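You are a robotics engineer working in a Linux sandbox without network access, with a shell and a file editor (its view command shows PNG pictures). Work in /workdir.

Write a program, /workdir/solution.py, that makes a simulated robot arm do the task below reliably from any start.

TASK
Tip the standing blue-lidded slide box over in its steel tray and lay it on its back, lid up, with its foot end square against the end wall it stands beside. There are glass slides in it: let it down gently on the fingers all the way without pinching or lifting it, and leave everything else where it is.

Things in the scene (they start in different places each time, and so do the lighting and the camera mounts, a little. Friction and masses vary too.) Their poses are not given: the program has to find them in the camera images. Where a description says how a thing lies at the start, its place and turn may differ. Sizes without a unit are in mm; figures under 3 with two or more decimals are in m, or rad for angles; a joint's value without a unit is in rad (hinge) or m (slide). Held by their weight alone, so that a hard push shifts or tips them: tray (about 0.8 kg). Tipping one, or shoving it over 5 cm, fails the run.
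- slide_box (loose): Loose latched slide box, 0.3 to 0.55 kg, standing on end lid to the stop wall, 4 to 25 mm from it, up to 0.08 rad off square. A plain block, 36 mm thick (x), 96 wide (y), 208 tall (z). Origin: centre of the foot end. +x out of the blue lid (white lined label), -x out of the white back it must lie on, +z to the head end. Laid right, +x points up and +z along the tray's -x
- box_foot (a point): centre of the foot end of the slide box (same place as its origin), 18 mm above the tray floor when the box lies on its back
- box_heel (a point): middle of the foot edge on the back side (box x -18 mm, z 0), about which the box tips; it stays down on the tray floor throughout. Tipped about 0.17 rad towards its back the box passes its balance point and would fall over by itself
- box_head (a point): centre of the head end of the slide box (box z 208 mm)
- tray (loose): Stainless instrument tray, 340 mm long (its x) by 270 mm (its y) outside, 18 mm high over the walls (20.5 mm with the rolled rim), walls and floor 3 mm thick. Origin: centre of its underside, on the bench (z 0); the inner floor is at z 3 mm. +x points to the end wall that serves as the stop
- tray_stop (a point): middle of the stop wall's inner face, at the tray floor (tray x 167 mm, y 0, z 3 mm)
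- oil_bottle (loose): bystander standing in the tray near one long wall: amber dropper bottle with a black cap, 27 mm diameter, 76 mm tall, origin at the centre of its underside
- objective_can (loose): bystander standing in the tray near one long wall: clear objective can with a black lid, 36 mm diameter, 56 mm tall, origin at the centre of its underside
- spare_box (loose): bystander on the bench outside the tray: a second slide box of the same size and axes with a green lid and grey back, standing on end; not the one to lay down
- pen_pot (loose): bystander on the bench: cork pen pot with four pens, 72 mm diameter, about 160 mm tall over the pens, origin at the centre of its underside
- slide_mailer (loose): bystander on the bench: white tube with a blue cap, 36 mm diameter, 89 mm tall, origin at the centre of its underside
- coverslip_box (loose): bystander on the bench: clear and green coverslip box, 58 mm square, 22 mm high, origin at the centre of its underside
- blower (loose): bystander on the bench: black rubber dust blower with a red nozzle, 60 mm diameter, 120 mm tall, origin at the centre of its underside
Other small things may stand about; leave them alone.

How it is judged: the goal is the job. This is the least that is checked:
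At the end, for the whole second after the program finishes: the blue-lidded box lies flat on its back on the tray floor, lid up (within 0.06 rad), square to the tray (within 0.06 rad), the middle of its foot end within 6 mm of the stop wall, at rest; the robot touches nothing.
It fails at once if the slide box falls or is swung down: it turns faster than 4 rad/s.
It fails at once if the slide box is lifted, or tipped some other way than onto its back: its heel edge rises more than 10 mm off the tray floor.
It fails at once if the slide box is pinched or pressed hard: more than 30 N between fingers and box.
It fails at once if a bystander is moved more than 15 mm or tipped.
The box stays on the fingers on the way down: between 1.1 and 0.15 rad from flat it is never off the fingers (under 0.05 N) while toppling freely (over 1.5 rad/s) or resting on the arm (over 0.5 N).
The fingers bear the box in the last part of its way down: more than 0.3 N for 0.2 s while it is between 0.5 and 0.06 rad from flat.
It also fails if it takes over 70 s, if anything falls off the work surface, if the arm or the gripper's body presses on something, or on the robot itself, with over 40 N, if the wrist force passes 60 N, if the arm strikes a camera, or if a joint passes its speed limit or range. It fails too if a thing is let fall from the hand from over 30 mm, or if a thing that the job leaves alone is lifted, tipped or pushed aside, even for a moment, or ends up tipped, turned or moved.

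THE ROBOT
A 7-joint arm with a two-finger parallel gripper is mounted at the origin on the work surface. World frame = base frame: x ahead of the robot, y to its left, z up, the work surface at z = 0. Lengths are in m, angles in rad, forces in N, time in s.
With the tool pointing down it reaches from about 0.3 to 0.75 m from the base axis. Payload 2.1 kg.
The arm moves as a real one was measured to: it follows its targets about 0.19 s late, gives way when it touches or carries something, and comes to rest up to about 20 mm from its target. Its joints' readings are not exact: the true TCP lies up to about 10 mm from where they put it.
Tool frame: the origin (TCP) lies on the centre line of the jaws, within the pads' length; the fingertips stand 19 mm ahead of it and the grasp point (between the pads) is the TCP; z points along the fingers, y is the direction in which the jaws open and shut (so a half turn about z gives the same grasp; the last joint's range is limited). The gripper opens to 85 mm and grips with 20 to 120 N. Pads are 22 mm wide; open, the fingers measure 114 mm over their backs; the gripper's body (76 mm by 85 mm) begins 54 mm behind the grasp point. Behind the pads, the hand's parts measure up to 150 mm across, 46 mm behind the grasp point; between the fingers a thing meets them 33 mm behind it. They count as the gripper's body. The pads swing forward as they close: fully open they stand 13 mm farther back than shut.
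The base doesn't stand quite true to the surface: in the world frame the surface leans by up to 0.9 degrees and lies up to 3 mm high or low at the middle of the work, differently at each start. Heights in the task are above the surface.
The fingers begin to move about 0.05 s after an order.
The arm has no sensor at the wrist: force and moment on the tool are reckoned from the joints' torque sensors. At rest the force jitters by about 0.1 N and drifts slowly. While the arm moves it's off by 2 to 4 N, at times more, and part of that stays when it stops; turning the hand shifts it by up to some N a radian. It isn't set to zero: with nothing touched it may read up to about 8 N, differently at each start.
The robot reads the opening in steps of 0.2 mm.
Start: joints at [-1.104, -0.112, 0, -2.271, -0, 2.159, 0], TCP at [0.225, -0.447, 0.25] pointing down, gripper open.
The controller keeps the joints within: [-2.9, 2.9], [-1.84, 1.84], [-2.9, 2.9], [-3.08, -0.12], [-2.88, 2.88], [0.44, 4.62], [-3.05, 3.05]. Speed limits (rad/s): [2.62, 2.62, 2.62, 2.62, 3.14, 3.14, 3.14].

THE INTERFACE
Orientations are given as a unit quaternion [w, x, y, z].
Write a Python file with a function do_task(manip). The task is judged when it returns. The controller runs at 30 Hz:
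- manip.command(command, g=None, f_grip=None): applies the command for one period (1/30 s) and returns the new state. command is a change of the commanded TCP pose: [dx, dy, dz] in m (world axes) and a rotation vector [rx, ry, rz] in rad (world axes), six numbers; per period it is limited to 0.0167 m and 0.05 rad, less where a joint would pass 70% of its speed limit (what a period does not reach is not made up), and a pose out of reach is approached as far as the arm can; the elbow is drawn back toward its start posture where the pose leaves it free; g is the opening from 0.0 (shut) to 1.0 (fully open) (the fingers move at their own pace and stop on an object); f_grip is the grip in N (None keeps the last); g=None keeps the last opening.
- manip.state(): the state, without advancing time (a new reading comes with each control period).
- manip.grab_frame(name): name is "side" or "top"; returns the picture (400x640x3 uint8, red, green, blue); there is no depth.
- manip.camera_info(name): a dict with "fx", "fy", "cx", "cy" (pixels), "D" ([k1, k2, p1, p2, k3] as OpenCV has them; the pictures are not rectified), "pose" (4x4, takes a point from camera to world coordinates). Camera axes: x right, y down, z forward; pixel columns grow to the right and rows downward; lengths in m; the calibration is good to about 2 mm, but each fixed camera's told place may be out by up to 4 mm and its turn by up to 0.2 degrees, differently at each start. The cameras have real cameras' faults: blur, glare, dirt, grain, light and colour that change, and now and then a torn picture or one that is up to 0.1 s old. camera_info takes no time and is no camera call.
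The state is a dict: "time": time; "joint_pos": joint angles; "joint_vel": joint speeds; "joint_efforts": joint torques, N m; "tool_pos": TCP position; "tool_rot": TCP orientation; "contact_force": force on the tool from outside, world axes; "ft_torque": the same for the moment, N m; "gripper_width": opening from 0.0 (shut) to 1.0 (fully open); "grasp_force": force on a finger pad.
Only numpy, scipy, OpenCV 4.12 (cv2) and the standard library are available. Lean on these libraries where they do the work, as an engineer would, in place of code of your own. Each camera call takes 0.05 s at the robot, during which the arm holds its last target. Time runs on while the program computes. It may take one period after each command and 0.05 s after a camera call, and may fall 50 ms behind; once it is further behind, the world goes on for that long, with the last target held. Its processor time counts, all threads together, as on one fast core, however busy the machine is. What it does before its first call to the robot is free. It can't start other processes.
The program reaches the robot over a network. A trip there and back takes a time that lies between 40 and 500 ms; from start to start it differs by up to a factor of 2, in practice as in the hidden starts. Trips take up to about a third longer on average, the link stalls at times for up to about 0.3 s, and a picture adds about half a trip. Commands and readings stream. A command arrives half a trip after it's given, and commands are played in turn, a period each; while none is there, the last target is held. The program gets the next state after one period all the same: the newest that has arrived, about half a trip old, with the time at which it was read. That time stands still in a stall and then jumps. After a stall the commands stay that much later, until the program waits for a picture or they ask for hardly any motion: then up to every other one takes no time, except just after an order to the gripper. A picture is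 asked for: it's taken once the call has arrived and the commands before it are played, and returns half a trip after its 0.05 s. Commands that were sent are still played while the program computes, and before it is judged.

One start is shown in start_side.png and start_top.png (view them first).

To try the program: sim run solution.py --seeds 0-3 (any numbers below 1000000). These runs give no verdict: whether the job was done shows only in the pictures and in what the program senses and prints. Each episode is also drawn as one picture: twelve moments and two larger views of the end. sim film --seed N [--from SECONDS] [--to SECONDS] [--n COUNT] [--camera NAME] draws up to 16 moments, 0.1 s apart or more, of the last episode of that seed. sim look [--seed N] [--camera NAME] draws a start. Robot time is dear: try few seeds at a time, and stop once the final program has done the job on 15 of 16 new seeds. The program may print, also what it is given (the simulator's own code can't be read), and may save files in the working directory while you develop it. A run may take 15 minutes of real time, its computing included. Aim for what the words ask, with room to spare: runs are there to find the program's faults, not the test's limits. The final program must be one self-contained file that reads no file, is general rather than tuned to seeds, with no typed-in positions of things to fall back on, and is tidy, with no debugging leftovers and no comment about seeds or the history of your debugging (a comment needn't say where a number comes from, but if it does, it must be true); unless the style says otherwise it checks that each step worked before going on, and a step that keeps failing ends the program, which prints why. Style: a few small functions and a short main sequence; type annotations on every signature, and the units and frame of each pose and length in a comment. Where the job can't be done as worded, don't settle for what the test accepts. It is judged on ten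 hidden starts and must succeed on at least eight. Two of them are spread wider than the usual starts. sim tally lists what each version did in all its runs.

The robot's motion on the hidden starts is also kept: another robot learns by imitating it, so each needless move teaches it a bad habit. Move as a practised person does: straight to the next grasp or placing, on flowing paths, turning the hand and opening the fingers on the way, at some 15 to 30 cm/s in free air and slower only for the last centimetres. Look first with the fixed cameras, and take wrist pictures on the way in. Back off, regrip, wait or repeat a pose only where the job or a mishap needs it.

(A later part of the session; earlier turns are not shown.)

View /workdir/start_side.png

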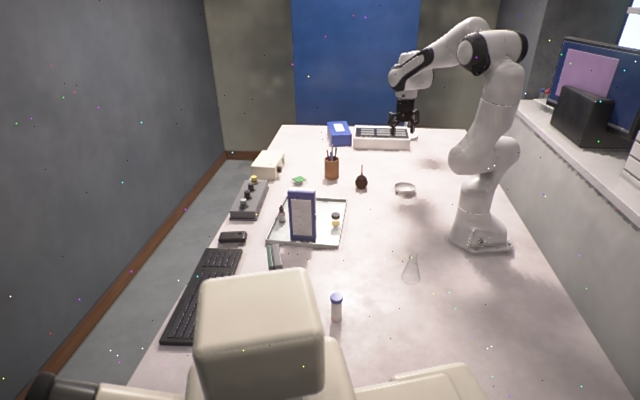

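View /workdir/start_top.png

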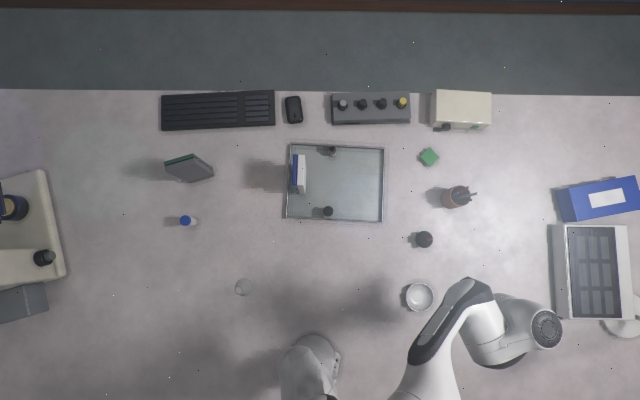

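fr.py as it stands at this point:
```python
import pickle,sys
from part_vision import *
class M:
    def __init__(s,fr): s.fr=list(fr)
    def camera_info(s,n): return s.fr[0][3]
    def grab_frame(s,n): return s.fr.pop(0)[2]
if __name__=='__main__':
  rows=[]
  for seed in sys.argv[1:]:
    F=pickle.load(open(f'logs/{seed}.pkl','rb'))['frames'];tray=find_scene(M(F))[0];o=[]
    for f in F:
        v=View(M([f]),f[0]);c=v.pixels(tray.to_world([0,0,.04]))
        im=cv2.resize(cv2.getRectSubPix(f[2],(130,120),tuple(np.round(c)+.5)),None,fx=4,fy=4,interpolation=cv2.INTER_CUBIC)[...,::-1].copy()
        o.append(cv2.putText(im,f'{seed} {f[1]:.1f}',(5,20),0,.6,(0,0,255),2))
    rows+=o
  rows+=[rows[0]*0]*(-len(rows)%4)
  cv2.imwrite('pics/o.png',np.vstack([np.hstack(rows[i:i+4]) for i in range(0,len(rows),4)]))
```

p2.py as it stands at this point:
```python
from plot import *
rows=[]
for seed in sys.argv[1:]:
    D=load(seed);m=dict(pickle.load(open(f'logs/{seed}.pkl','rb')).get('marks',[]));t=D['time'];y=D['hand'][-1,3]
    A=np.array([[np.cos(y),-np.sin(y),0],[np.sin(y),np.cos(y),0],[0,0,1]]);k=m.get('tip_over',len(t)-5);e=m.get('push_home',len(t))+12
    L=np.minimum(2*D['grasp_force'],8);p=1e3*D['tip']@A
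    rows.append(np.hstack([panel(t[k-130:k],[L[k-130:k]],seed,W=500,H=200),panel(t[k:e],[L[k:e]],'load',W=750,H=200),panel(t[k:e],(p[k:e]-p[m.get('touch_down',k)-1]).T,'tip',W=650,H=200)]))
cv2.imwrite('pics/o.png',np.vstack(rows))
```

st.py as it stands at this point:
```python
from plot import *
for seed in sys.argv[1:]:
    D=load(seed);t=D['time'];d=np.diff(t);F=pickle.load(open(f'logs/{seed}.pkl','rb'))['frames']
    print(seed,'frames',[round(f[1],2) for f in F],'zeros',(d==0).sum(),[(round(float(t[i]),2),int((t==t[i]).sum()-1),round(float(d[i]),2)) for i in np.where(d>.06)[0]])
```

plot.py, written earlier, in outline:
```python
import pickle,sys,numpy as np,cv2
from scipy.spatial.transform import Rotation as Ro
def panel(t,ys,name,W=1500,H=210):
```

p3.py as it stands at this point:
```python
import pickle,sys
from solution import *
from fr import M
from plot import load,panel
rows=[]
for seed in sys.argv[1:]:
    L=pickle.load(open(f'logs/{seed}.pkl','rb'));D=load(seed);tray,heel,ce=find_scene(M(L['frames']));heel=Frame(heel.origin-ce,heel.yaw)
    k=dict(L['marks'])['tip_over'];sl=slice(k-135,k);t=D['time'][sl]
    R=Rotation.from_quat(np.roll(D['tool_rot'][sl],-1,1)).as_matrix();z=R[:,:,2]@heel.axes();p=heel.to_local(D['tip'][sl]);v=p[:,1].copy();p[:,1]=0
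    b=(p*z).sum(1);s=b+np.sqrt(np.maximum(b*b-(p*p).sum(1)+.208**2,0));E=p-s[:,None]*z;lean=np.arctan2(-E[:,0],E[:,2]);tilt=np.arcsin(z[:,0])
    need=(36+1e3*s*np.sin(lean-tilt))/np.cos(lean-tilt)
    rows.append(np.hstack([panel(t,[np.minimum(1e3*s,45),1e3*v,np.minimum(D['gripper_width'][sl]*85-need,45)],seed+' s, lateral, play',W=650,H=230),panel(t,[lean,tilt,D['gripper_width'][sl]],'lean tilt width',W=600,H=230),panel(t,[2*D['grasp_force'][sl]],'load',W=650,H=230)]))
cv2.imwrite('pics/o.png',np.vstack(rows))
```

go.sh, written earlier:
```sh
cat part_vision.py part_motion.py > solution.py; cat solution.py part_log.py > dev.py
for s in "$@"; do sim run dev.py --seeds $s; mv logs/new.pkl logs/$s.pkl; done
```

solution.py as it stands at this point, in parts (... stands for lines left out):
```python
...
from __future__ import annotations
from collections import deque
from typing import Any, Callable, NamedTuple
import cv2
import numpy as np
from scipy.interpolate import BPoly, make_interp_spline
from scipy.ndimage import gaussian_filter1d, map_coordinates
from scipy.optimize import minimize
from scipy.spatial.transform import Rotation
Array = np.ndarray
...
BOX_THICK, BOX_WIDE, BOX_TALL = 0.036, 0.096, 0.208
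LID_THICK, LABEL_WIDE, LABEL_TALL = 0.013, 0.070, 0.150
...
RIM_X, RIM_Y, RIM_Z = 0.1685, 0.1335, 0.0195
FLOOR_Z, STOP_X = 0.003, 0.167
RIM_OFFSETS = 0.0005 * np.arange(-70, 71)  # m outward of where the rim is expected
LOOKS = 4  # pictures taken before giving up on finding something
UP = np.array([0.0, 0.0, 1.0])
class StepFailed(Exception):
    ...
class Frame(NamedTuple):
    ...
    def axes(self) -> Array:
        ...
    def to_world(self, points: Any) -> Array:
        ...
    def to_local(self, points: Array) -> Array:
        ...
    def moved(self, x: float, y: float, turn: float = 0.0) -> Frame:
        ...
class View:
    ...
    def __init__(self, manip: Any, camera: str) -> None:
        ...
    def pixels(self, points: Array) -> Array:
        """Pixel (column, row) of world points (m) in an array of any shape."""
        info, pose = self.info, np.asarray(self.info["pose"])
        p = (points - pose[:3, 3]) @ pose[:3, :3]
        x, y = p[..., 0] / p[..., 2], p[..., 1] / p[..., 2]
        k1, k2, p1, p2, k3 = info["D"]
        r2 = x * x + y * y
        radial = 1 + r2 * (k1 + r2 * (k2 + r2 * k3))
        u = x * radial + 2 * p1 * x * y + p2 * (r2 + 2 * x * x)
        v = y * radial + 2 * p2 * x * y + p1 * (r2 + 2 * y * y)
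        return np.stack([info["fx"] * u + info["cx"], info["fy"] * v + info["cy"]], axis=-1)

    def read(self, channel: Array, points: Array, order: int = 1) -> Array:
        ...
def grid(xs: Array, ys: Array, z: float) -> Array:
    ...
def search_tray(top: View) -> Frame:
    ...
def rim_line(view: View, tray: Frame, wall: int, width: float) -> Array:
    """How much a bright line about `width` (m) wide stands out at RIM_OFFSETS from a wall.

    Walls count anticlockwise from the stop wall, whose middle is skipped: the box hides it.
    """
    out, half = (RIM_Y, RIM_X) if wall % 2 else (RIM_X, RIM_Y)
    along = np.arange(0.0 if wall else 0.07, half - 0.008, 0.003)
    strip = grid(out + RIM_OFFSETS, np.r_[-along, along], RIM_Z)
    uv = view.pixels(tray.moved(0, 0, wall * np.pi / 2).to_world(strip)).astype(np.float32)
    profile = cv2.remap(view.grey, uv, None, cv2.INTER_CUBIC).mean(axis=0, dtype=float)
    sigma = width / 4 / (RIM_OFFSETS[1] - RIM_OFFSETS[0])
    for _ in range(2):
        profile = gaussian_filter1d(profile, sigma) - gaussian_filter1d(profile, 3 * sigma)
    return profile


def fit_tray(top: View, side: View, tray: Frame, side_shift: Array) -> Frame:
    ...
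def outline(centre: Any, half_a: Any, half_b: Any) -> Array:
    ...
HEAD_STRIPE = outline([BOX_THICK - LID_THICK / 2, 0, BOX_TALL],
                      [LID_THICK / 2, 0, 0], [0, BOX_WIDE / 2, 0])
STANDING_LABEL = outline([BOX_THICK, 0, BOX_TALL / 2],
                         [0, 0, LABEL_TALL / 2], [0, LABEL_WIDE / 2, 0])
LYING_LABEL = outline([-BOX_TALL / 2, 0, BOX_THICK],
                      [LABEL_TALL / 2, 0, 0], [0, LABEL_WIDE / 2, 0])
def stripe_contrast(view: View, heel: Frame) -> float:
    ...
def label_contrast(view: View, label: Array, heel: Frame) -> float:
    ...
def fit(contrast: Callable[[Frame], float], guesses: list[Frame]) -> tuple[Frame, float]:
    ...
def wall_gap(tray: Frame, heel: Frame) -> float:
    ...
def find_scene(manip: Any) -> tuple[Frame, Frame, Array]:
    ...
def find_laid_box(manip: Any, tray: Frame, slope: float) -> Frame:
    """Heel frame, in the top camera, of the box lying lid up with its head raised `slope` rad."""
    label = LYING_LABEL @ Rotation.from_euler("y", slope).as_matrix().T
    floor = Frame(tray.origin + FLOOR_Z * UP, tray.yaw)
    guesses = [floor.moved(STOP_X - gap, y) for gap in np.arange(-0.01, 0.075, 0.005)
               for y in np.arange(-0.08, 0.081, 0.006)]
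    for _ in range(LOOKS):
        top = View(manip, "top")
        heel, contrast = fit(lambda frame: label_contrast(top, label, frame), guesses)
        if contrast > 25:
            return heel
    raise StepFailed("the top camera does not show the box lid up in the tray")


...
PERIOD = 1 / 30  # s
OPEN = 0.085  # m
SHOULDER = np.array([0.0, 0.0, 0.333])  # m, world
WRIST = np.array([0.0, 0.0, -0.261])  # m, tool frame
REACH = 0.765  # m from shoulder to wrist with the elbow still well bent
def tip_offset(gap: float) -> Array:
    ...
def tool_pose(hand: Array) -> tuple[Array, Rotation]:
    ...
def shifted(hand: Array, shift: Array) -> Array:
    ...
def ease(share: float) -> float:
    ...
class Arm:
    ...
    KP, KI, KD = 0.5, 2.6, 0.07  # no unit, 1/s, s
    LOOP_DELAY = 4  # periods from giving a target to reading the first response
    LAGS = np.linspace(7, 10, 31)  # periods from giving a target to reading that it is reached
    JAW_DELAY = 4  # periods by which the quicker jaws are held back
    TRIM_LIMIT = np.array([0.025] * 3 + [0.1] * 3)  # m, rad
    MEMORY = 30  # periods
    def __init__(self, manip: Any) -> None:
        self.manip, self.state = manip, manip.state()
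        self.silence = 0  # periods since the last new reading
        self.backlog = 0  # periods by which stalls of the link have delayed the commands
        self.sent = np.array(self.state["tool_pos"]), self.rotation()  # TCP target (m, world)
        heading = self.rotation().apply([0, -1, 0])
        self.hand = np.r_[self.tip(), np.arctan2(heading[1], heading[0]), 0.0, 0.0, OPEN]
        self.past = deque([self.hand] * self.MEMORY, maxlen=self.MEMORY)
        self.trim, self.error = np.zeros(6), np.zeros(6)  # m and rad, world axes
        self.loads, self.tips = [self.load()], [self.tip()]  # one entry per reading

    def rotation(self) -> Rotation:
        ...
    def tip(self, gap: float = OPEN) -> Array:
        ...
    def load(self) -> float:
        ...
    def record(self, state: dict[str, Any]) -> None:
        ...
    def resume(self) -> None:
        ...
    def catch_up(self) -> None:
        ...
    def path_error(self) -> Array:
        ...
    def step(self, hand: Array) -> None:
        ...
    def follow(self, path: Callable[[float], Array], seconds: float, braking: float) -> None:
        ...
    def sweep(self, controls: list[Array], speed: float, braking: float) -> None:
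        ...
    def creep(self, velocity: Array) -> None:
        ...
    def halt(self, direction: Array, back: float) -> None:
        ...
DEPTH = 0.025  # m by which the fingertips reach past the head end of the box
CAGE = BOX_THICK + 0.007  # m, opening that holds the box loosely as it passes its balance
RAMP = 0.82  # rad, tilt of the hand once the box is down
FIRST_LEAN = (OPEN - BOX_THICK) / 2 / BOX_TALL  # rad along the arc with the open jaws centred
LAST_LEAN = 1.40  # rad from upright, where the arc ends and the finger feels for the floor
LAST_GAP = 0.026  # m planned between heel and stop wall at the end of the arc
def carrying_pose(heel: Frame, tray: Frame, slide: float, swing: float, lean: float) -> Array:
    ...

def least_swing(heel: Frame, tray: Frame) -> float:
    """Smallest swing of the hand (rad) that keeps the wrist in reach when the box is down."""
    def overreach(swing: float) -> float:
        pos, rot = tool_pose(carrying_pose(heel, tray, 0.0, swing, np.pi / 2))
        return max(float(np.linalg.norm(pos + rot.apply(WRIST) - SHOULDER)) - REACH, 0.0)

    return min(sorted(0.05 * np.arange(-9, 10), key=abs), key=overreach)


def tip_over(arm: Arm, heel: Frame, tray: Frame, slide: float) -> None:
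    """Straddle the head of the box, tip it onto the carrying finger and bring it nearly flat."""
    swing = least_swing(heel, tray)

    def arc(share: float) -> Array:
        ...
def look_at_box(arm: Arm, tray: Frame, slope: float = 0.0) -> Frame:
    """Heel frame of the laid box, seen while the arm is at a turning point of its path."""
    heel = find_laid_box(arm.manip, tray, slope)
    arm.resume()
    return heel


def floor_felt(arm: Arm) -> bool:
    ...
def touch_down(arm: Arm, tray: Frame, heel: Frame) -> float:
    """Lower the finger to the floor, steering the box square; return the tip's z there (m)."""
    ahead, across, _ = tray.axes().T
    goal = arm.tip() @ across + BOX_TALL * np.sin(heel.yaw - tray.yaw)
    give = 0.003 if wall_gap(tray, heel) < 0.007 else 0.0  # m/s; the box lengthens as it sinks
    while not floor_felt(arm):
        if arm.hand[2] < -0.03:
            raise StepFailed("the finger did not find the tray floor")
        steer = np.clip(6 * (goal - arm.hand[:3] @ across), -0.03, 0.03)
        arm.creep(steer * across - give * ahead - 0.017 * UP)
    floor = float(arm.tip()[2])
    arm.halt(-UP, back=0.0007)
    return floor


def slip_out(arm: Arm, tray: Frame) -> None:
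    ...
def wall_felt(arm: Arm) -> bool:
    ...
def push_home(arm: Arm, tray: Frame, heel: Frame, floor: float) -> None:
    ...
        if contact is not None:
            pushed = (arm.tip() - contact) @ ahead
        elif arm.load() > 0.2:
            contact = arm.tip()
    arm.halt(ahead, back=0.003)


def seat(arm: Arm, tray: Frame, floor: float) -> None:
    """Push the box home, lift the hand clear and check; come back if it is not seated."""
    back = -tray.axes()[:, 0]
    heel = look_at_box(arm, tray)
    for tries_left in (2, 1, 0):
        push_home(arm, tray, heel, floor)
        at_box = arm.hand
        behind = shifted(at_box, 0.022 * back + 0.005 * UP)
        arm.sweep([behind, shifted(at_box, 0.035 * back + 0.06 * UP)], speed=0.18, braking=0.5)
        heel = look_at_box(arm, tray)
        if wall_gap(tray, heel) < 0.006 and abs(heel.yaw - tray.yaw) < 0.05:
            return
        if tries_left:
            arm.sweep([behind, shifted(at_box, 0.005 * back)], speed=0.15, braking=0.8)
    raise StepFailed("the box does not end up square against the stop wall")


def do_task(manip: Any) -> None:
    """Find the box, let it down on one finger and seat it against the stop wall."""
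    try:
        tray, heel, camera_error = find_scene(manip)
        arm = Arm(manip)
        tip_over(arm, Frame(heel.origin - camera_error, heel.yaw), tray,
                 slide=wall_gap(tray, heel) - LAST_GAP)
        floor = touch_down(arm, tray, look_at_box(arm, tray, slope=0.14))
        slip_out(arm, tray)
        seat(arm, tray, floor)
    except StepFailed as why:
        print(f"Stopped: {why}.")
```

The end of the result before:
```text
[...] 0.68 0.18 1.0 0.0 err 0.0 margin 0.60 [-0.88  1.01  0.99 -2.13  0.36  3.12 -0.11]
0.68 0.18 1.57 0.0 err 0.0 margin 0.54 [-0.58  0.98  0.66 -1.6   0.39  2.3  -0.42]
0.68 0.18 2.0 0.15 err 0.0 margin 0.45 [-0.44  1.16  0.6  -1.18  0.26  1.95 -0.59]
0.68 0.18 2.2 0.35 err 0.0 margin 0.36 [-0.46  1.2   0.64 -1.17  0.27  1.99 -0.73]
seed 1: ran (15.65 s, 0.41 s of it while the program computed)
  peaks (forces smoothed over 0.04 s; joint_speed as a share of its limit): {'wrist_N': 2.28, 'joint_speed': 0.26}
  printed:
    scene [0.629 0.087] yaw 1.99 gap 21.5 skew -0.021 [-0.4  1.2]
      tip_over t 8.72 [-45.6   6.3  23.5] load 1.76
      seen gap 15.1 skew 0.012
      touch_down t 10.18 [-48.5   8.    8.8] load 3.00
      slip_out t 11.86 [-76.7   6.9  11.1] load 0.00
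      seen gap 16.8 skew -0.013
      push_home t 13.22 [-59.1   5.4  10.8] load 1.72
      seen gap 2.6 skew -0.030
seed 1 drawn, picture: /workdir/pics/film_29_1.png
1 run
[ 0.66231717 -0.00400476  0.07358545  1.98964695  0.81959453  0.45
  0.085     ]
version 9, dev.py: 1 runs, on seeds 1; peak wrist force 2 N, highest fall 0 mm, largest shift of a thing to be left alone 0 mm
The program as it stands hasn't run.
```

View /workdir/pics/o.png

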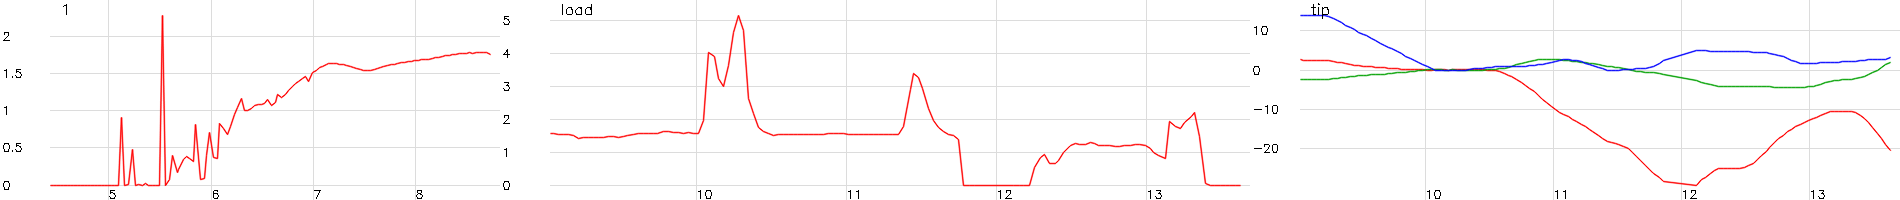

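```bash
cd /workdir; python3 - <<'E'
def rep(a,b):
    global s
    assert a in s,a
    s=s.replace(a,b)
s=open('part_vision.py').read()
a=s.index('        p = (points - pose');b=s.index('    def read(')
s=s[:a]+'''        local = (points.reshape(-1, 3) - pose[:3, 3]) @ pose[:3, :3]
        matrix = np.array([[info["fx"], 0, info["cx"]], [0, info["fy"], info["cy"]], [0, 0, 1]])
        uv, _ = cv2.projectPoints(local, np.zeros(3), np.zeros(3), matrix, np.asarray(info["D"]))
        return uv.reshape(*points.shape[:-1], 2)

'''+s[b:]
a=s.index('    strip = grid(out');b=s.index('    profile = cv2.remap')
s=s[:a]+'''    rim = grid(np.array([out, out + 0.001]), np.r_[-along, along], RIM_Z)
    on, beside = np.split(view.pixels(tray.moved(0, 0, wall * np.pi / 2).to_world(rim)), 2, axis=1)
    uv = (on + (beside - on) * RIM_OFFSETS[:, None] / 0.001).astype(np.float32)
'''+s[b:]
open('part_vision.py','w').write(s)
s=open('part_motion.py').read()
rep('''    return min(sorted(0.05 * np.arange(-9, 10), key=abs), key=overreach)
''','''    swing = min(sorted(0.05 * np.arange(-9, 10), key=abs), key=overreach)
    if overreach(swing) > 0.035:
        raise StepFailed("the box would come to lie out of the arm's reach")
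    return swing
''')
rep('''    while not floor_felt(arm):
''','''    first = len(arm.loads) - 1
    while not floor_felt(arm):
''')
rep('''    floor = float(arm.tip()[2])
''','''    if min(arm.loads[first:]) < 0.1:
        print("Warning: the box left the finger before the finger reached the floor.")
    floor = float(arm.tip()[2])
''')
rep('''def seat(arm: Arm, tray: Frame, floor: float) -> None:
    """Push the box home, lift the hand clear and check; come back if it is not seated."""''','''def seat(arm: Arm, tray: Frame, floor: float) -> Frame:
    """Push the box home and lift the hand clear, again if need be; return the heel frame."""''')
rep('''< 0.05:
            return
''','''< 0.05:
            return heel
''')
rep('''        seat(arm, tray, floor)
''','''        heel = seat(arm, tray, floor)
        print(f"Done: the foot is seen {1000 * wall_gap(tray, heel):.1f} mm from the stop wall, "
              f"{abs(heel.yaw - tray.yaw):.3f} rad off square.")
''')
rep("# one entry per reading","# N and m (world), one per reading")
open('part_motion.py','w').write(s)
E
cat part_vision.py part_motion.py > solution.py
python3 - <<'E'
import pickle,glob,time
from solution import *
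from fr import M
for f in sorted(glob.glob('data/s*')):
    d=pickle.load(open(f,'rb'));t=time.process_time();tr,h,c=find_scene(M([(n,0,d[n][2],d[n+'_info']) for n in ('top','side')]));print(f,round(1e3*wall_gap(tr,h)-36,1),round(time.process_time()-t,2),end='; ')
E
(cat solution.py part_log.py; cat <<'E'
_ph=push_home;_first=[1]
def push_home(arm,tray,heel,floor):
    if _first: _first.pop(); heel=heel.moved(.015,0)
    _ph(arm,tray,heel,floor)
E
) > dev.py; sim run dev.py --seeds 101; mv logs/new.pkl logs/101.pkl; sim tally | tail -2; bash go.sh 18; python3 p2.py 101 18; python3 st.py 101 18; sed -n '215,$p' solution.py
```

View /workdir/pics/o.png

```text
data/s0.pkl 9.0 0.23; data/s1.pkl 21.4 0.22; data/s12.pkl 17.5 0.22; data/s14.pkl 9.2 0.23; data/s16.pkl 10.9 0.22; data/s18.pkl 7.7 0.25; data/s19.pkl 20.7 0.22; data/s20.pkl 13.8 0.23; data/s21.pkl 11.2 0.23; data/s3.pkl 23.9 0.23; data/s5.pkl 27.5 0.23; data/s51.pkl 9.1 0.23; seed 101: ran (19.23 s, 0.49 s of it while the program computed)
  peaks (forces smoothed over 0.04 s; joint_speed as a share of its limit): {'wrist_N': 2.62, 'joint_speed': 0.24}
  printed:
    scene [ 0.478 -0.025] yaw 1.73 gap 17.3 skew -0.016 [-0.9 -0.4]
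      tip_over t 8.51 [-44.6  14.5  24.1] load 2.24
      seen gap 18.3 skew 0.007
      touch_down t 10.68 [-46.4  13.5   5.1] load 4.37
      slip_out t 12.19 [-70.5  12.9   6.6] load 0.00
      seen gap 18.7 skew 0.001
      push_home t 12.98 [-66.   10.5   8.9] load 1.73
      seen gap 16.3 skew -0.006
      push_home t 16.76 [-48.1  13.3   9.8] load 2.00
      seen gap 0.4 skew -0.017
    Done: the foot is seen 0.4 mm from the stop wall, 0.017 rad off square.
seed 101 drawn, picture: /workdir/pics/film_30_101.png
1 run
version 10, dev.py: 1 runs, on seeds 101; peak wrist force 3 N, highest fall 0 mm, largest shift of a thing to be left alone 0 mm
The program as it stands hasn't run.
seed 18: ran (16.7 s, 0.42 s of it while the program computed)
  peaks (forces smoothed over 0.04 s; joint_speed as a share of its limit): {'wrist_N': 2.85, 'joint_speed': 0.23}
    scene [0.581 0.085] yaw 1.38 gap 7.7 skew 0.019 [-0.6 -0.7]
      tip_over t 9.30 [-44.3   4.   22.8] load 1.34
      seen gap 14.5 skew -0.014
      touch_down t 10.64 [-44.8   0.1  11. ] load 3.22
      slip_out t 11.84 [-63.6  -4.   11.2] load 0.00
      seen gap 13.2 skew 0.016
      push_home t 14.20 [-42.    4.3  15.1] load 1.71
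      seen gap -6.2 skew -0.031
    Done: the foot is seen -6.2 mm from the stop wall, 0.031 rad off square.
101 frames [0.12, 0.25, 3.97, 8.72, 9.34, 12.34, 13.97, 17.76] zeros 8 [(0.61, 1, 0.08), (3.43, 3, 0.15), (3.73, 0, 0.24), (3.97, 1, 0.18), (8.51, 0, 0.33), (8.84, 3, 0.58), (12.19, 0, 0.29), (13.81, 0, 0.3)]
18 frames [0.12, 0.29, 4.8, 9.52, 12.03, 14.12, 15.22] zeros 12 [(2.3, 6, 0.26), (4.42, 0, 0.44), (8.98, 1, 0.07), (9.3, 0, 0.34), (11.84, 0, 0.34), (13.36, 2, 0.12), (13.7, 3, 0.48)]
def find_laid_box(manip: Any, tray: Frame, slope: float) -> Frame:
    """Heel frame, in the top camera, of the box lying lid up with its head raised `slope` rad."""
    label = LYING_LABEL @ Rotation.from_euler("y", slope).as_matrix().T
    floor = Frame(tray.origin + FLOOR_Z * UP, tray.yaw)
    guesses = [floor.moved(STOP_X - gap, y) for gap in np.arange(-0.01, 0.075, 0.005)
               for y in np.arange(-0.08, 0.081, 0.006)]
    for _ in range(LOOKS):
        top = View(manip, "top")
        heel, contrast = fit(lambda frame: label_contrast(top, label, frame), guesses)
        if contrast > 25:
            return heel
    raise StepFailed("the top camera does not show the box lid up in the tray")


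# ---------------------------------------------------------------- moving
# A hand pose is [x, y, z, yaw, tilt, swing, gap]: the inner tip edge of the carrying finger
# (m, world), the heading from it to the other finger (rad, from world x), the fingers' lean from
# straight down towards that heading (rad), their turn within the plane of the pads (rad), and
# the opening of the jaws (m).

PERIOD = 1 / 30  # s
OPEN = 0.085  # m
SHOULDER = np.array([0.0, 0.0, 0.333])  # m, world
WRIST = np.array([0.0, 0.0, -0.261])  # m, tool frame
REACH = 0.765  # m from shoulder to wrist with the elbow still well bent


def tip_offset(gap: float) -> Array:
    """Carrying fingertip (m, tool frame); the pads swing forward on links as the gap closes."""
    return np.array([0.0, gap / 2, np.sqrt(0.0575 ** 2 - (gap / 2 - 0.0055) ** 2) - 0.0382])


def tool_pose(hand: Array) -> tuple[Array, Rotation]:
    """TCP position (m, world) and orientation for a hand pose."""
    rot = Rotation.from_euler("ZXY", [hand[3] - np.pi / 2, np.pi + hand[4], hand[5]])
    return hand[:3] - rot.apply(tip_offset(hand[6])), rot


def shifted(hand: Array, shift: Array) -> Array:
    """The hand pose moved by `shift` (m, world)."""
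    return np.r_[hand[:3] + shift, hand[3:]]


def ease(share: float) -> float:
    """Smooth step from 0 to 1 as `share` goes from 0 to 1."""
    share = min(max(share, 0.0), 1.0)
    return share * share * (3 - 2 * share)


class Arm:
    """Streams hand poses, trimming out the arm's sag and joint friction by PID feedback."""
    KP, KI, KD = 0.5, 2.6, 0.07  # no unit, 1/s, s
    LOOP_DELAY = 4  # periods from giving a target to reading the first response
    LAGS = np.linspace(7, 10, 31)  # periods from giving a target to reading that it is reached
    JAW_DELAY = 4  # periods by which the quicker jaws are held back
    TRIM_LIMIT = np.array([0.025] * 3 + [0.1] * 3)  # m, rad
    MEMORY = 30  # periods

    def __init__(self, manip: Any) -> None:
        self.manip, self.state = manip, manip.state()
        self.silence = 0  # periods since the last new reading
        self.backlog = 0  # periods by which stalls of the link have delayed the commands
        self.sent = np.array(self.state["tool_pos"]), self.rotation()  # TCP target (m, world)
        heading = self.rotation().apply([0, -1, 0])
        self.hand = np.r_[self.tip(), np.arctan2(heading[1], heading[0]), 0.0, 0.0, OPEN]
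        self.past = deque([self.hand] * self.MEMORY, maxlen=self.MEMORY)
        self.trim, self.error = np.zeros(6), np.zeros(6)  # m and rad, world axes
        self.loads, self.tips = [self.load()], [self.tip()]  # N and m (world), one per reading

    def rotation(self) -> Rotation:
        return Rotation.from_quat(np.roll(self.state["tool_rot"], -1))

    def tip(self, gap: float = OPEN) -> Array:
        """Measured place of the carrying fingertip (m, world) for a jaw opening (m)."""
        return self.state["tool_pos"] + self.rotation().apply(tip_offset(gap))

    def load(self) -> float:
        """Force on the loaded pad (N); the robot's reading is shared between the two."""
        return 2 * float(self.state["grasp_force"])

    def record(self, state: dict[str, Any]) -> None:
        """Take in the state that a command returned."""
        self.silence = 0 if state["time"] > self.state["time"] else self.silence + 1
        self.state, self.backlog = state, max(self.backlog, self.silence)
        if not self.silence:
            self.loads.append(self.load())
            self.tips.append(self.tip())

    def resume(self) -> None:
        """Pick up again after a picture, during which the last target was held."""
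        before, self.backlog = self.state["time"], 0
        self.record(self.manip.command(np.zeros(6)))
        self.past.extend([self.hand] * round((self.state["time"] - before) / PERIOD))
        self.error = self.path_error()

    def catch_up(self) -> None:
        """After a stall, wait for a picture: it comes once the delayed commands are played."""
        if self.backlog > 2:
            self.manip.grab_frame("top")
            self.resume()

    def path_error(self) -> Array:
        """From the measured pose to the nearest target that is about due (m, rad, world axes)."""
        history = make_interp_spline(np.arange(self.MEMORY) + 1, np.array(self.past)[::-1], k=1)
        hands = history(np.minimum(self.LAGS + self.backlog, self.MEMORY))
        misses = hands[:, :3] - self.tip(hands[:, 6].mean())
        due = np.linalg.norm(misses, axis=1).argmin()
        return np.r_[misses[due], (tool_pose(hands[due])[1] * self.rotation().inv()).as_rotvec()]

    def step(self, hand: Array) -> None:
        """Aim at a hand pose for one period."""
        gain = self.LOOP_DELAY / (self.LOOP_DELAY + self.backlog)
        rise = np.zeros(6)
        if not self.silence:
            rise = 0.6 * (self.path_error() - self.error)
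            self.error += rise
            self.trim = np.clip(self.trim + gain * self.KI * PERIOD * self.error,
                                -self.TRIM_LIMIT, self.TRIM_LIMIT)
        correction = self.trim + gain * (self.KP * self.error + self.KD * rise / PERIOD)
        pos, rot = tool_pose(hand)
        pos, rot = pos + correction[:3], Rotation.from_rotvec(correction[3:]) * rot
        change = np.r_[pos - self.sent[0], (rot * self.sent[1].inv()).as_rotvec()]
        opening = round(float(self.past[-self.JAW_DELAY][6]) / OPEN, 4)
        self.record(self.manip.command(change, g=opening, f_grip=20))
        self.sent, self.hand = (pos, rot), hand
        self.past.append(hand)

    def follow(self, path: Callable[[float], Array], seconds: float, braking: float) -> None:
        """Run along the hand poses path(0..1), slowing down over the last `braking` s."""
        times = np.arange(PERIOD, seconds, PERIOD)
        pace = np.array([ease(t / 0.5) * ease((seconds - t) / braking) ** 0.7 for t in times])
        for share in np.cumsum(pace) / pace.sum():
            self.step(path(share))
            if min(self.loads[-3:]) > 14.0:
                raise StepFailed(f"the fingers ran into something ({self.load():.0f} N)")

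    def sweep(self, controls: list[Array], speed: float, braking: float) -> None:
        """Move through free air at `speed` (m/s) on the Bezier curve of these hand poses."""
        curve = BPoly(np.array([self.hand, *controls])[:, None], [0, 1])
        knots = np.linspace(0, 1, 200)
        run = np.r_[0, np.cumsum(np.linalg.norm(np.diff(curve(knots)[:, :3], axis=0), axis=1))]
        self.follow(lambda share: curve(np.interp(share * run[-1], run, knots)),
                    run[-1] / speed + 0.25 + 0.42 * braking, braking)

    def creep(self, velocity: Array) -> None:
        """One period at `velocity` (m/s, world), or at rest while no readings come."""
        self.catch_up()
        self.step(self.hand if self.silence else shifted(self.hand, velocity * PERIOD))

    def halt(self, direction: Array, back: float) -> None:
        """Stop driving along a unit direction and aim `back` (m) short of the present place."""
        hand = shifted(self.hand, ((self.tip() - self.hand[:3]) @ direction - back) * direction)
        self.past.extend([hand] * self.MEMORY)
        self.trim[:3] -= max(self.trim[:3] @ direction, 0.0) * direction
        self.error = self.path_error()
        self.step(hand)


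# ---------------------------------------------------------------- the job

DEPTH = 0.025  # m by which the fingertips reach past the head end of the box
CAGE = BOX_THICK + 0.007  # m, opening that holds the box loosely as it passes its balance
RAMP = 0.82  # rad, tilt of the hand once the box is down
FIRST_LEAN = (OPEN - BOX_THICK) / 2 / BOX_TALL  # rad along the arc with the open jaws centred
LAST_LEAN = 1.40  # rad from upright, where the arc ends and the finger feels for the floor
LAST_GAP = 0.026  # m planned between heel and stop wall at the end of the arc


def carrying_pose(heel: Frame, tray: Frame, slide: float, swing: float, lean: float) -> Array:
    """Hand pose, with the given swing (rad), under the box at `lean` rad from upright.

    On the low part of the arc the box is squared up and its heel eased `slide` m to the wall,
    which keeps the head from slipping off the pad and the hand clear of the far wall.
    """
    low = ease((lean - 0.75) / (LAST_LEAN - 0.7))
    pivot = heel.moved(0, 0, low * (tray.yaw - heel.yaw)).moved(low * slide, 0)
    tilt = RAMP * np.tanh(1.25 * lean) / np.tanh(1.25 * LAST_LEAN)
    tip = pivot.to_world([DEPTH * np.sin(tilt) - BOX_TALL * np.sin(lean), 0.0,
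                          BOX_TALL * np.cos(lean) - DEPTH * np.cos(tilt)])
    return np.r_[tip, pivot.yaw, tilt, swing, CAGE + (OPEN - CAGE) * ease((lean - 0.3) / 0.8)]


def least_swing(heel: Frame, tray: Frame) -> float:
    """Smallest swing of the hand (rad) that keeps the wrist in reach when the box is down."""
    def overreach(swing: float) -> float:
        pos, rot = tool_pose(carrying_pose(heel, tray, 0.0, swing, np.pi / 2))
        return max(float(np.linalg.norm(pos + rot.apply(WRIST) - SHOULDER)) - REACH, 0.0)

    swing = min(sorted(0.05 * np.arange(-9, 10), key=abs), key=overreach)
    if overreach(swing) > 0.035:
        raise StepFailed("the box would come to lie out of the arm's reach")
    return swing


def tip_over(arm: Arm, heel: Frame, tray: Frame, slide: float) -> None:
    """Straddle the head of the box, tip it onto the carrying finger and bring it nearly flat."""
    swing = least_swing(heel, tray)

    def arc(share: float) -> Array:
        lean = FIRST_LEAN + (LAST_LEAN - FIRST_LEAN) * share * np.tanh(share / 0.3)
        hand = carrying_pose(heel, tray, slide, swing, lean)
        hand[6] += (OPEN - CAGE) * max(1 - share / 0.22, 0.0) ** 2
        return hand

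    arm.sweep([shifted(arm.hand, 0.03 * UP),
               *(shifted(arc(0), height * UP) for height in (0.11, 0.09, 0.06, 0.03, 0.0))],
              speed=0.27, braking=1.5)
    arm.catch_up()
    arm.follow(arc, seconds=4.5, braking=1.3)
    if np.median(arm.loads[-5:]) < 0.4:
        raise StepFailed("the box is not resting on the finger after being tipped")


def look_at_box(arm: Arm, tray: Frame, slope: float = 0.0) -> Frame:
    """Heel frame of the laid box, seen while the arm is at a turning point of its path."""
    heel = find_laid_box(arm.manip, tray, slope)
    arm.resume()
    return heel


def floor_felt(arm: Arm) -> bool:
    """Whether the load has stepped up and the descent has stopped, or the load is plainly high."""
    stepped = min(arm.loads[-3:]) > np.median(arm.loads[-12:-5]) + 0.7
    stopped = arm.tips[-3][2] - arm.tips[-1][2] < 0.0004
    return (stepped and stopped) or min(arm.loads[-2:]) > 8.0


def touch_down(arm: Arm, tray: Frame, heel: Frame) -> float:
    """Lower the finger to the floor, steering the box square; return the tip's z there (m)."""
    ahead, across, _ = tray.axes().T
    goal = arm.tip() @ across + BOX_TALL * np.sin(heel.yaw - tray.yaw)
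    give = 0.003 if wall_gap(tray, heel) < 0.007 else 0.0  # m/s; the box lengthens as it sinks
    first = len(arm.loads) - 1
    while not floor_felt(arm):
        if arm.hand[2] < -0.03:
            raise StepFailed("the finger did not find the tray floor")
        steer = np.clip(6 * (goal - arm.hand[:3] @ across), -0.03, 0.03)
        arm.creep(steer * across - give * ahead - 0.017 * UP)
    if min(arm.loads[first:]) < 0.1:
        print("Warning: the box left the finger before the finger reached the floor.")
    floor = float(arm.tip()[2])
    arm.halt(-UP, back=0.0007)
    return floor


def slip_out(arm: Arm, tray: Frame) -> None:
    """Skim back over the floor, so that the head slides down the sloping pad and off its tip."""
    back, start = -tray.axes()[:, 0], arm.hand[:3]
    weight = float(np.percentile(arm.loads[-40:], 30))
    while max(arm.loads[-2:]) > 0.1:
        if (arm.hand[:3] - start) @ back > 0.06:
            raise StepFailed("the box did not come off the finger")
        # Any load above the box's is the floor: ease off it, or the finger drags the tray.
        arm.trim[2] += 0.008 * PERIOD * np.clip(arm.load() - weight, 0.0, 1.5)
        arm.creep(0.02 * back)
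    arm.halt(back, back=0.002)


def wall_felt(arm: Arm) -> bool:
    """Whether the pushing load has made the wall's sudden step; sliding friction only drifts."""
    sliding, now = arm.loads[-6:-3], min(arm.loads[-2:])
    return now > 6.0 or (min(sliding) > 0.2 and now > max(1.2 * np.median(sliding) + 0.35, 1.3))


def push_home(arm: Arm, tray: Frame, heel: Frame, floor: float) -> None:
    """Push the lying box square to the stop wall; `floor` is the tip's z on the floor (m)."""
    ahead, across, _ = tray.axes().T
    start, gap = arm.hand[:3], wall_gap(tray, heel)
    goal = start @ across + 0.7 * BOX_TALL * np.sin(heel.yaw - tray.yaw)
    contact, pushed = None, 0.0  # where the tip met the box (m, world), and its travel since (m)
    while contact is None or pushed < gap + (-0.005 if wall_felt(arm) else 0.005):
        if (arm.hand[:3] - start) @ ahead > gap + 0.04 or min(arm.loads[-3:]) > 12.0:
            raise StepFailed("the finger could not push the box to the stop wall")
        speed = 0.022 if pushed < gap - 0.013 else 0.014
        steer = np.clip(4 * (goal - arm.hand[:3] @ across), -speed, speed) * (pushed > 0)
        arm.creep(speed * ahead + steer * across + 3 * (floor + 0.005 - arm.hand[2]) * UP)
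        if contact is not None:
            pushed = (arm.tip() - contact) @ ahead
        elif arm.load() > 0.2:
            contact = arm.tip()
    arm.halt(ahead, back=0.003)


def seat(arm: Arm, tray: Frame, floor: float) -> Frame:
    """Push the box home and lift the hand clear, again if need be; return the heel frame."""
    back = -tray.axes()[:, 0]
    heel = look_at_box(arm, tray)
    for tries_left in (2, 1, 0):
        push_home(arm, tray, heel, floor)
        at_box = arm.hand
        behind = shifted(at_box, 0.022 * back + 0.005 * UP)
        arm.sweep([behind, shifted(at_box, 0.035 * back + 0.06 * UP)], speed=0.18, braking=0.5)
        heel = look_at_box(arm, tray)
        if wall_gap(tray, heel) < 0.006 and abs(heel.yaw - tray.yaw) < 0.05:
            return heel
        if tries_left:
            arm.sweep([behind, shifted(at_box, 0.005 * back)], speed=0.15, braking=0.8)
    raise StepFailed("the box does not end up square against the stop wall")


def do_task(manip: Any) -> None:
    """Find the box, let it down on one finger and seat it against the stop wall."""
    try:
        tray, heel, camera_error = find_scene(manip)
        arm = Arm(manip)
        tip_over(arm, Frame(heel.origin - camera_error, heel.yaw), tray,
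                 slide=wall_gap(tray, heel) - LAST_GAP)
        floor = touch_down(arm, tray, look_at_box(arm, tray, slope=0.14))
        slip_out(arm, tray)
        heel = seat(arm, tray, floor)
        print(f"Done: the foot is seen {1000 * wall_gap(tray, heel):.1f} mm from the stop wall, "
              f"{abs(heel.yaw - tray.yaw):.3f} rad off square.")
    except StepFailed as why:
        print(f"Stopped: {why}.")
```

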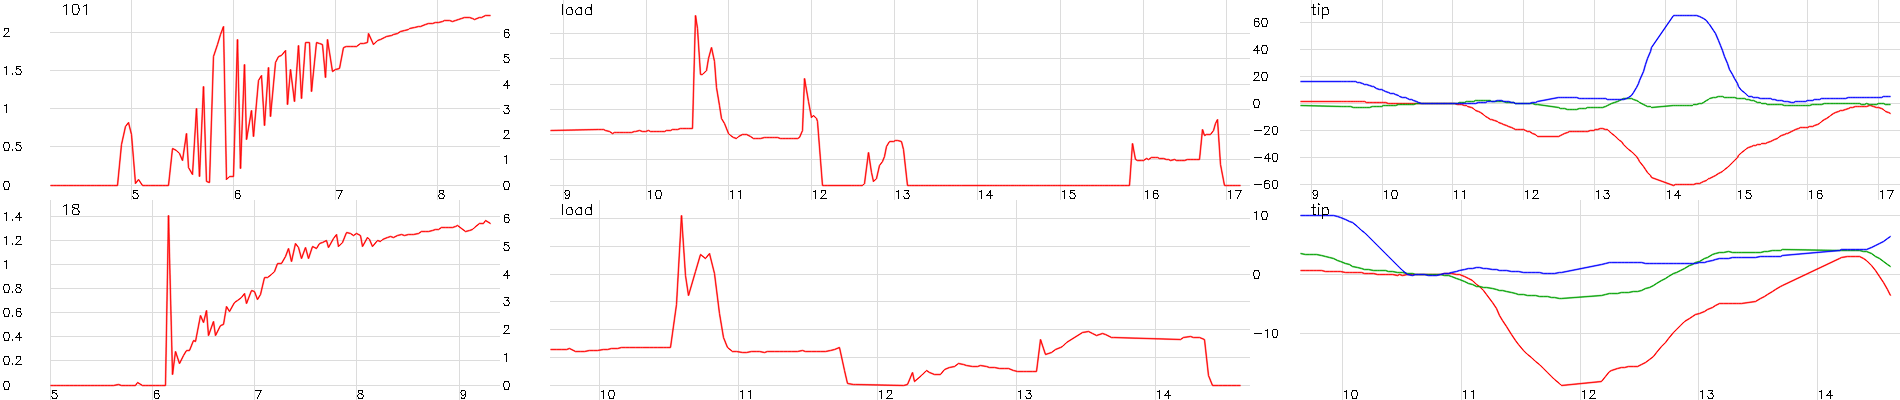

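```bash
cd /workdir; python3 - <<'E'
from plot import *
for s in (1,12,14,18,100,101,102,103,3):
    D=load(s);m=pickle.load(open(f'logs/{s}.pkl','rb'))['marks'];a,b=m[-2][1]+(30 if s==101 else 1),m[-1][1]+3;L=2*D['grasp_force'][a:b];y=D['hand'][-1,3];u=D['tip'][a:b]@[np.cos(y),np.sin(y),0]
    k=np.argmax(L>.2);L=L[k:];u=1e3*(u[k:]-u[k]);hit=[]
    for i in range(4,len(L)+1):
        sl=[x for x in L[:i-3] if x>.2]
        if len(sl)>2 and min(L[i-2:i])>1.25*np.median(sl)+.3: hit.append(round(float(u[i-1]),1))
    print(s,'end',u[-4].round(1),hit[:8],L[-10:].round(1))
r=[]
for s in (101,18):
    D=load(s,0,9);r+=[panel(D['time'][1:],1e3*np.diff(D['cmd'],axis=0).T,'dcmd'),panel(D['time'],D['joint_vel'][:,[0,1,3,5]].T,'qd')]
cv2.imwrite('pics/o.png',np.vstack(r))
E
```

View /workdir/pics/o.png

```text
1 end 15.0 [1.2, 15.0, 15.0] [1.1 1.  0.9 0.8 1.9 1.8 1.7 1.9 2.1 2.2]
12 end 8.6 [8.5, 8.6, 8.6, 8.6, 8.6] [0.7 0.7 0.8 0.8 1.8 1.4 1.6 1.9 2.  2. ]
14 end 20.6 [20.6, 20.6, 20.6, 20.7, 20.8] [0.7 0.7 0.7 0.7 1.9 2.  1.6 1.4 1.6 1.9]
18 end 19.4 [11.6, 11.6, 11.6, 11.7, 11.7, 11.7, 11.7, 11.7] [1.7 1.7 1.7 1.7 1.7 1.6 1.7 1.7 1.7 1.7]
100 end 15.9 [15.8, 15.9, 16.0, 16.2, 16.2] [1.  0.9 0.9 0.8 2.9 2.9 2.9 2.9 2.9 2.9]
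101 end 16.3 [16.3, 16.3, 16.4, 16.4, 16.4] [1.  1.  1.  1.  2.2 1.9 2.  2.  2.2 2.5]
102 end 14.2 [14.1, 14.2, 14.2, 14.4, 14.6] [0.5 0.6 0.7 0.8 1.9 2.1 2.1 2.3 2.5 2.5]
103 end 7.9 [7.9, 7.9, 7.9, 7.9, 7.9] [1.  1.  0.9 0.9 2.8 2.2 1.8 1.8 2.2 2.4]
3 end 6.6 [] [1.3 1.4 1.4 1.5 1.5 1.6 1.6 1.6 1.7 1.6]
```

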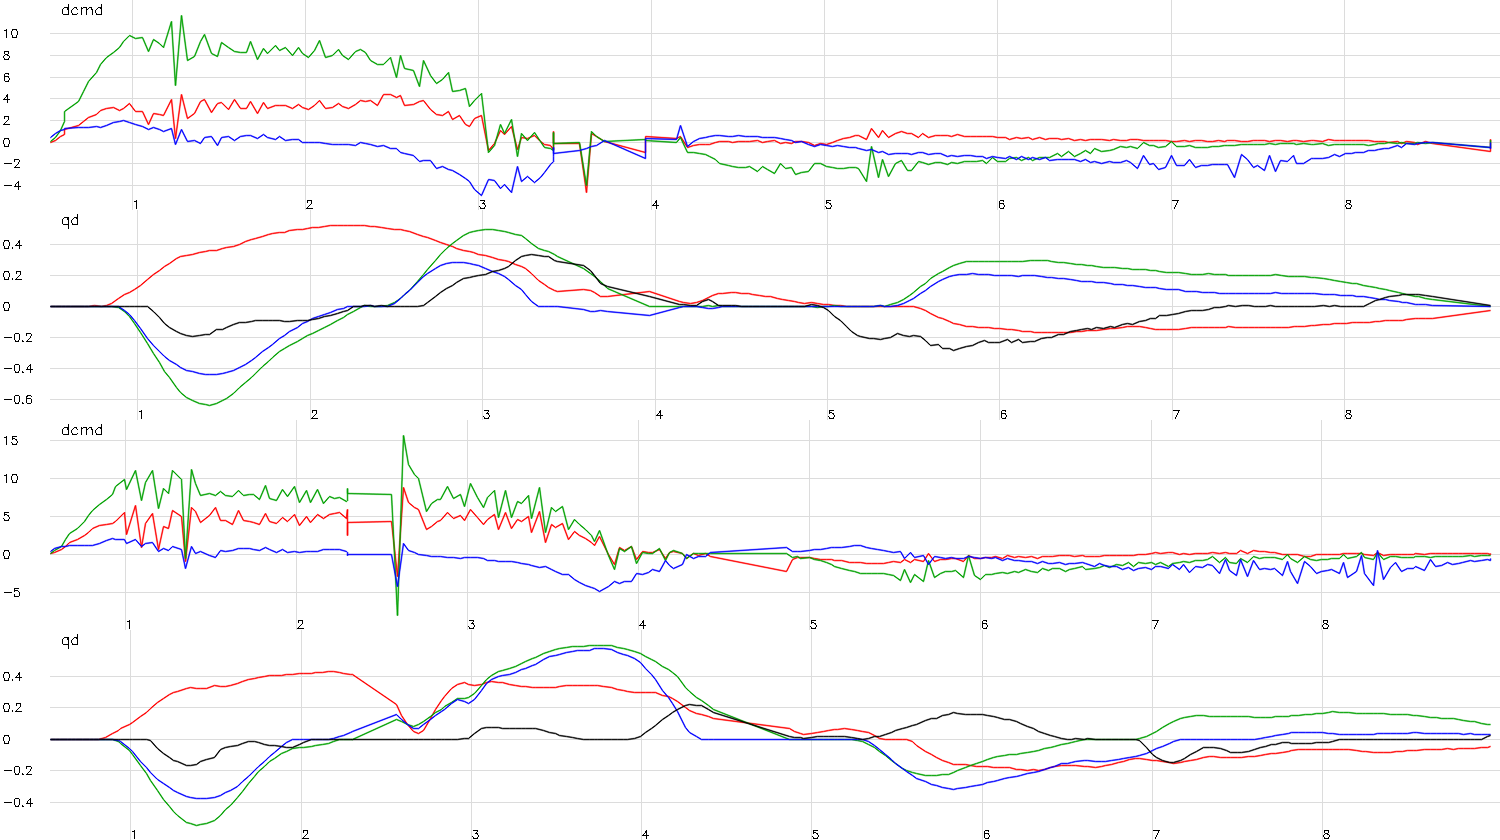

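```bash
cd /workdir; python3 - <<'E'
def rep(a,b):
    global s
    assert a in s,a
    s=s.replace(a,b)
s=open('part_motion.py').read()
rep('''        """Aim at a hand pose for one period."""
        gain = self.LOOP_DELAY / (self.LOOP_DELAY + self.backlog)
''','''        """Aim at a hand pose for one period; the feedback is softer at speed and after a stall."""
        speed = np.linalg.norm(self.past[-1][:3] - self.past[-9][:3]) / (8 * PERIOD)  # m/s
        gain = 1 / (1 + self.backlog / self.LOOP_DELAY + (speed / 0.15) ** 2)
''')
rep("np.linspace(7, 10, 31)","np.linspace(7, 11, 81)")
a=s.index('def wall_felt');b=s.index('def push_home')
s=s[:a]+'''def wall_felt(loads: list[float]) -> bool:
    """Whether the latest loads (N) of a push stand well above those of the box sliding alone."""
    sliding = [load for load in loads[:-3] if load > 0.2]
    return len(sliding) > 2 and min(loads[-2:]) > 1.25 * np.median(sliding) + 0.3


'''+s[b:]
rep('''    while contact is None or pushed < gap + (-0.005 if wall_felt(arm) else 0.005):
        if (arm.hand[:3] - start) @ ahead > gap + 0.04 or min(arm.loads[-3:]) > 12.0:
''','''    first = len(arm.loads)
    while contact is None or pushed < gap + 0.005:
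        if wall_felt(arm.loads[first:]) and (pushed > gap - 0.005 or arm.load() > 7.0):
            break
        if (arm.hand[:3] - start) @ ahead > gap + 0.04:
''')
rep('''    def rotation(self) -> Rotation:
''','''    def rotation(self) -> Rotation:
        """Measured orientation of the tool in the world."""
''')
rep('"""Heel frame of the laid box, seen while the arm is at a turning point of its path."""','"""Heel frame of the box, `slope` rad from flat, seen at a turning point of the arm\'s path."""')
open('part_motion.py','w').write(s)
E
S="104 105"; bash go.sh $S; python3 p3.py $S; cp pics/o.png pics/o2.png; python3 p2.py $S; python3 -c "
import cv2,numpy as np;cv2.imwrite('pics/o.png',np.vstack([cv2.imread('pics/o2.png'),cv2.imread('pics/o.png')]))"; sim tally | tail -2
```

View /workdir/pics/o.png

```text
seed 104: ran (15.04 s, 0.5 s of it while the program computed)
  peaks (forces smoothed over 0.04 s; joint_speed as a share of its limit): {'wrist_N': 2.56, 'joint_speed': 0.23}
    scene [ 0.546 -0.019] yaw 1.41 gap 18.1 skew -0.018 [-0.4  0.9]
      tip_over t 8.44 [-45.5  14.9  23.7] load 1.99
      seen gap 14.5 skew 0.004
      touch_down t 10.11 [-46.2  13.1   7. ] load 3.99
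      slip_out t 11.11 [-62.6  12.8   7.8] load 0.00
      seen gap 13.2 skew 0.000
      push_home t 12.53 [-47.5  13.9  10.7] load 2.32
      seen gap 0.6 skew -0.028
    Done: the foot is seen 0.6 mm from the stop wall, 0.028 rad off square.
seed 105: ran (16.9 s, 0.48 s of it while the program computed)
  peaks (forces smoothed over 0.04 s; joint_speed as a share of its limit): {'wrist_N': 2.36, 'joint_speed': 0.24}
    scene [0.582 0.164] yaw 1.67 gap 10.2 skew 0.004 [4.1 3.4]
      tip_over t 9.07 [-48.1  -2.4  22. ] load 1.86
      seen gap 14.8 skew 0.009
      touch_down t 10.60 [-48.5  -5.1  10.4] load 4.47
      slip_out t 12.47 [-69.   -4.5  10.9] load 0.00
      seen gap 13.9 skew 0.010
      push_home t 14.44 [-48.1  -0.4  15. ] load 1.19
      seen gap -7.1 skew -0.016
    Done: the foot is seen -7.1 mm from the stop wall, 0.016 rad off square.
version 12, dev.py: 2 runs, on seeds 104-105; peak wrist force 3 N, highest fall 0 mm, largest shift of a thing to be left alone 0 mm
The program as it stands hasn't run.
```

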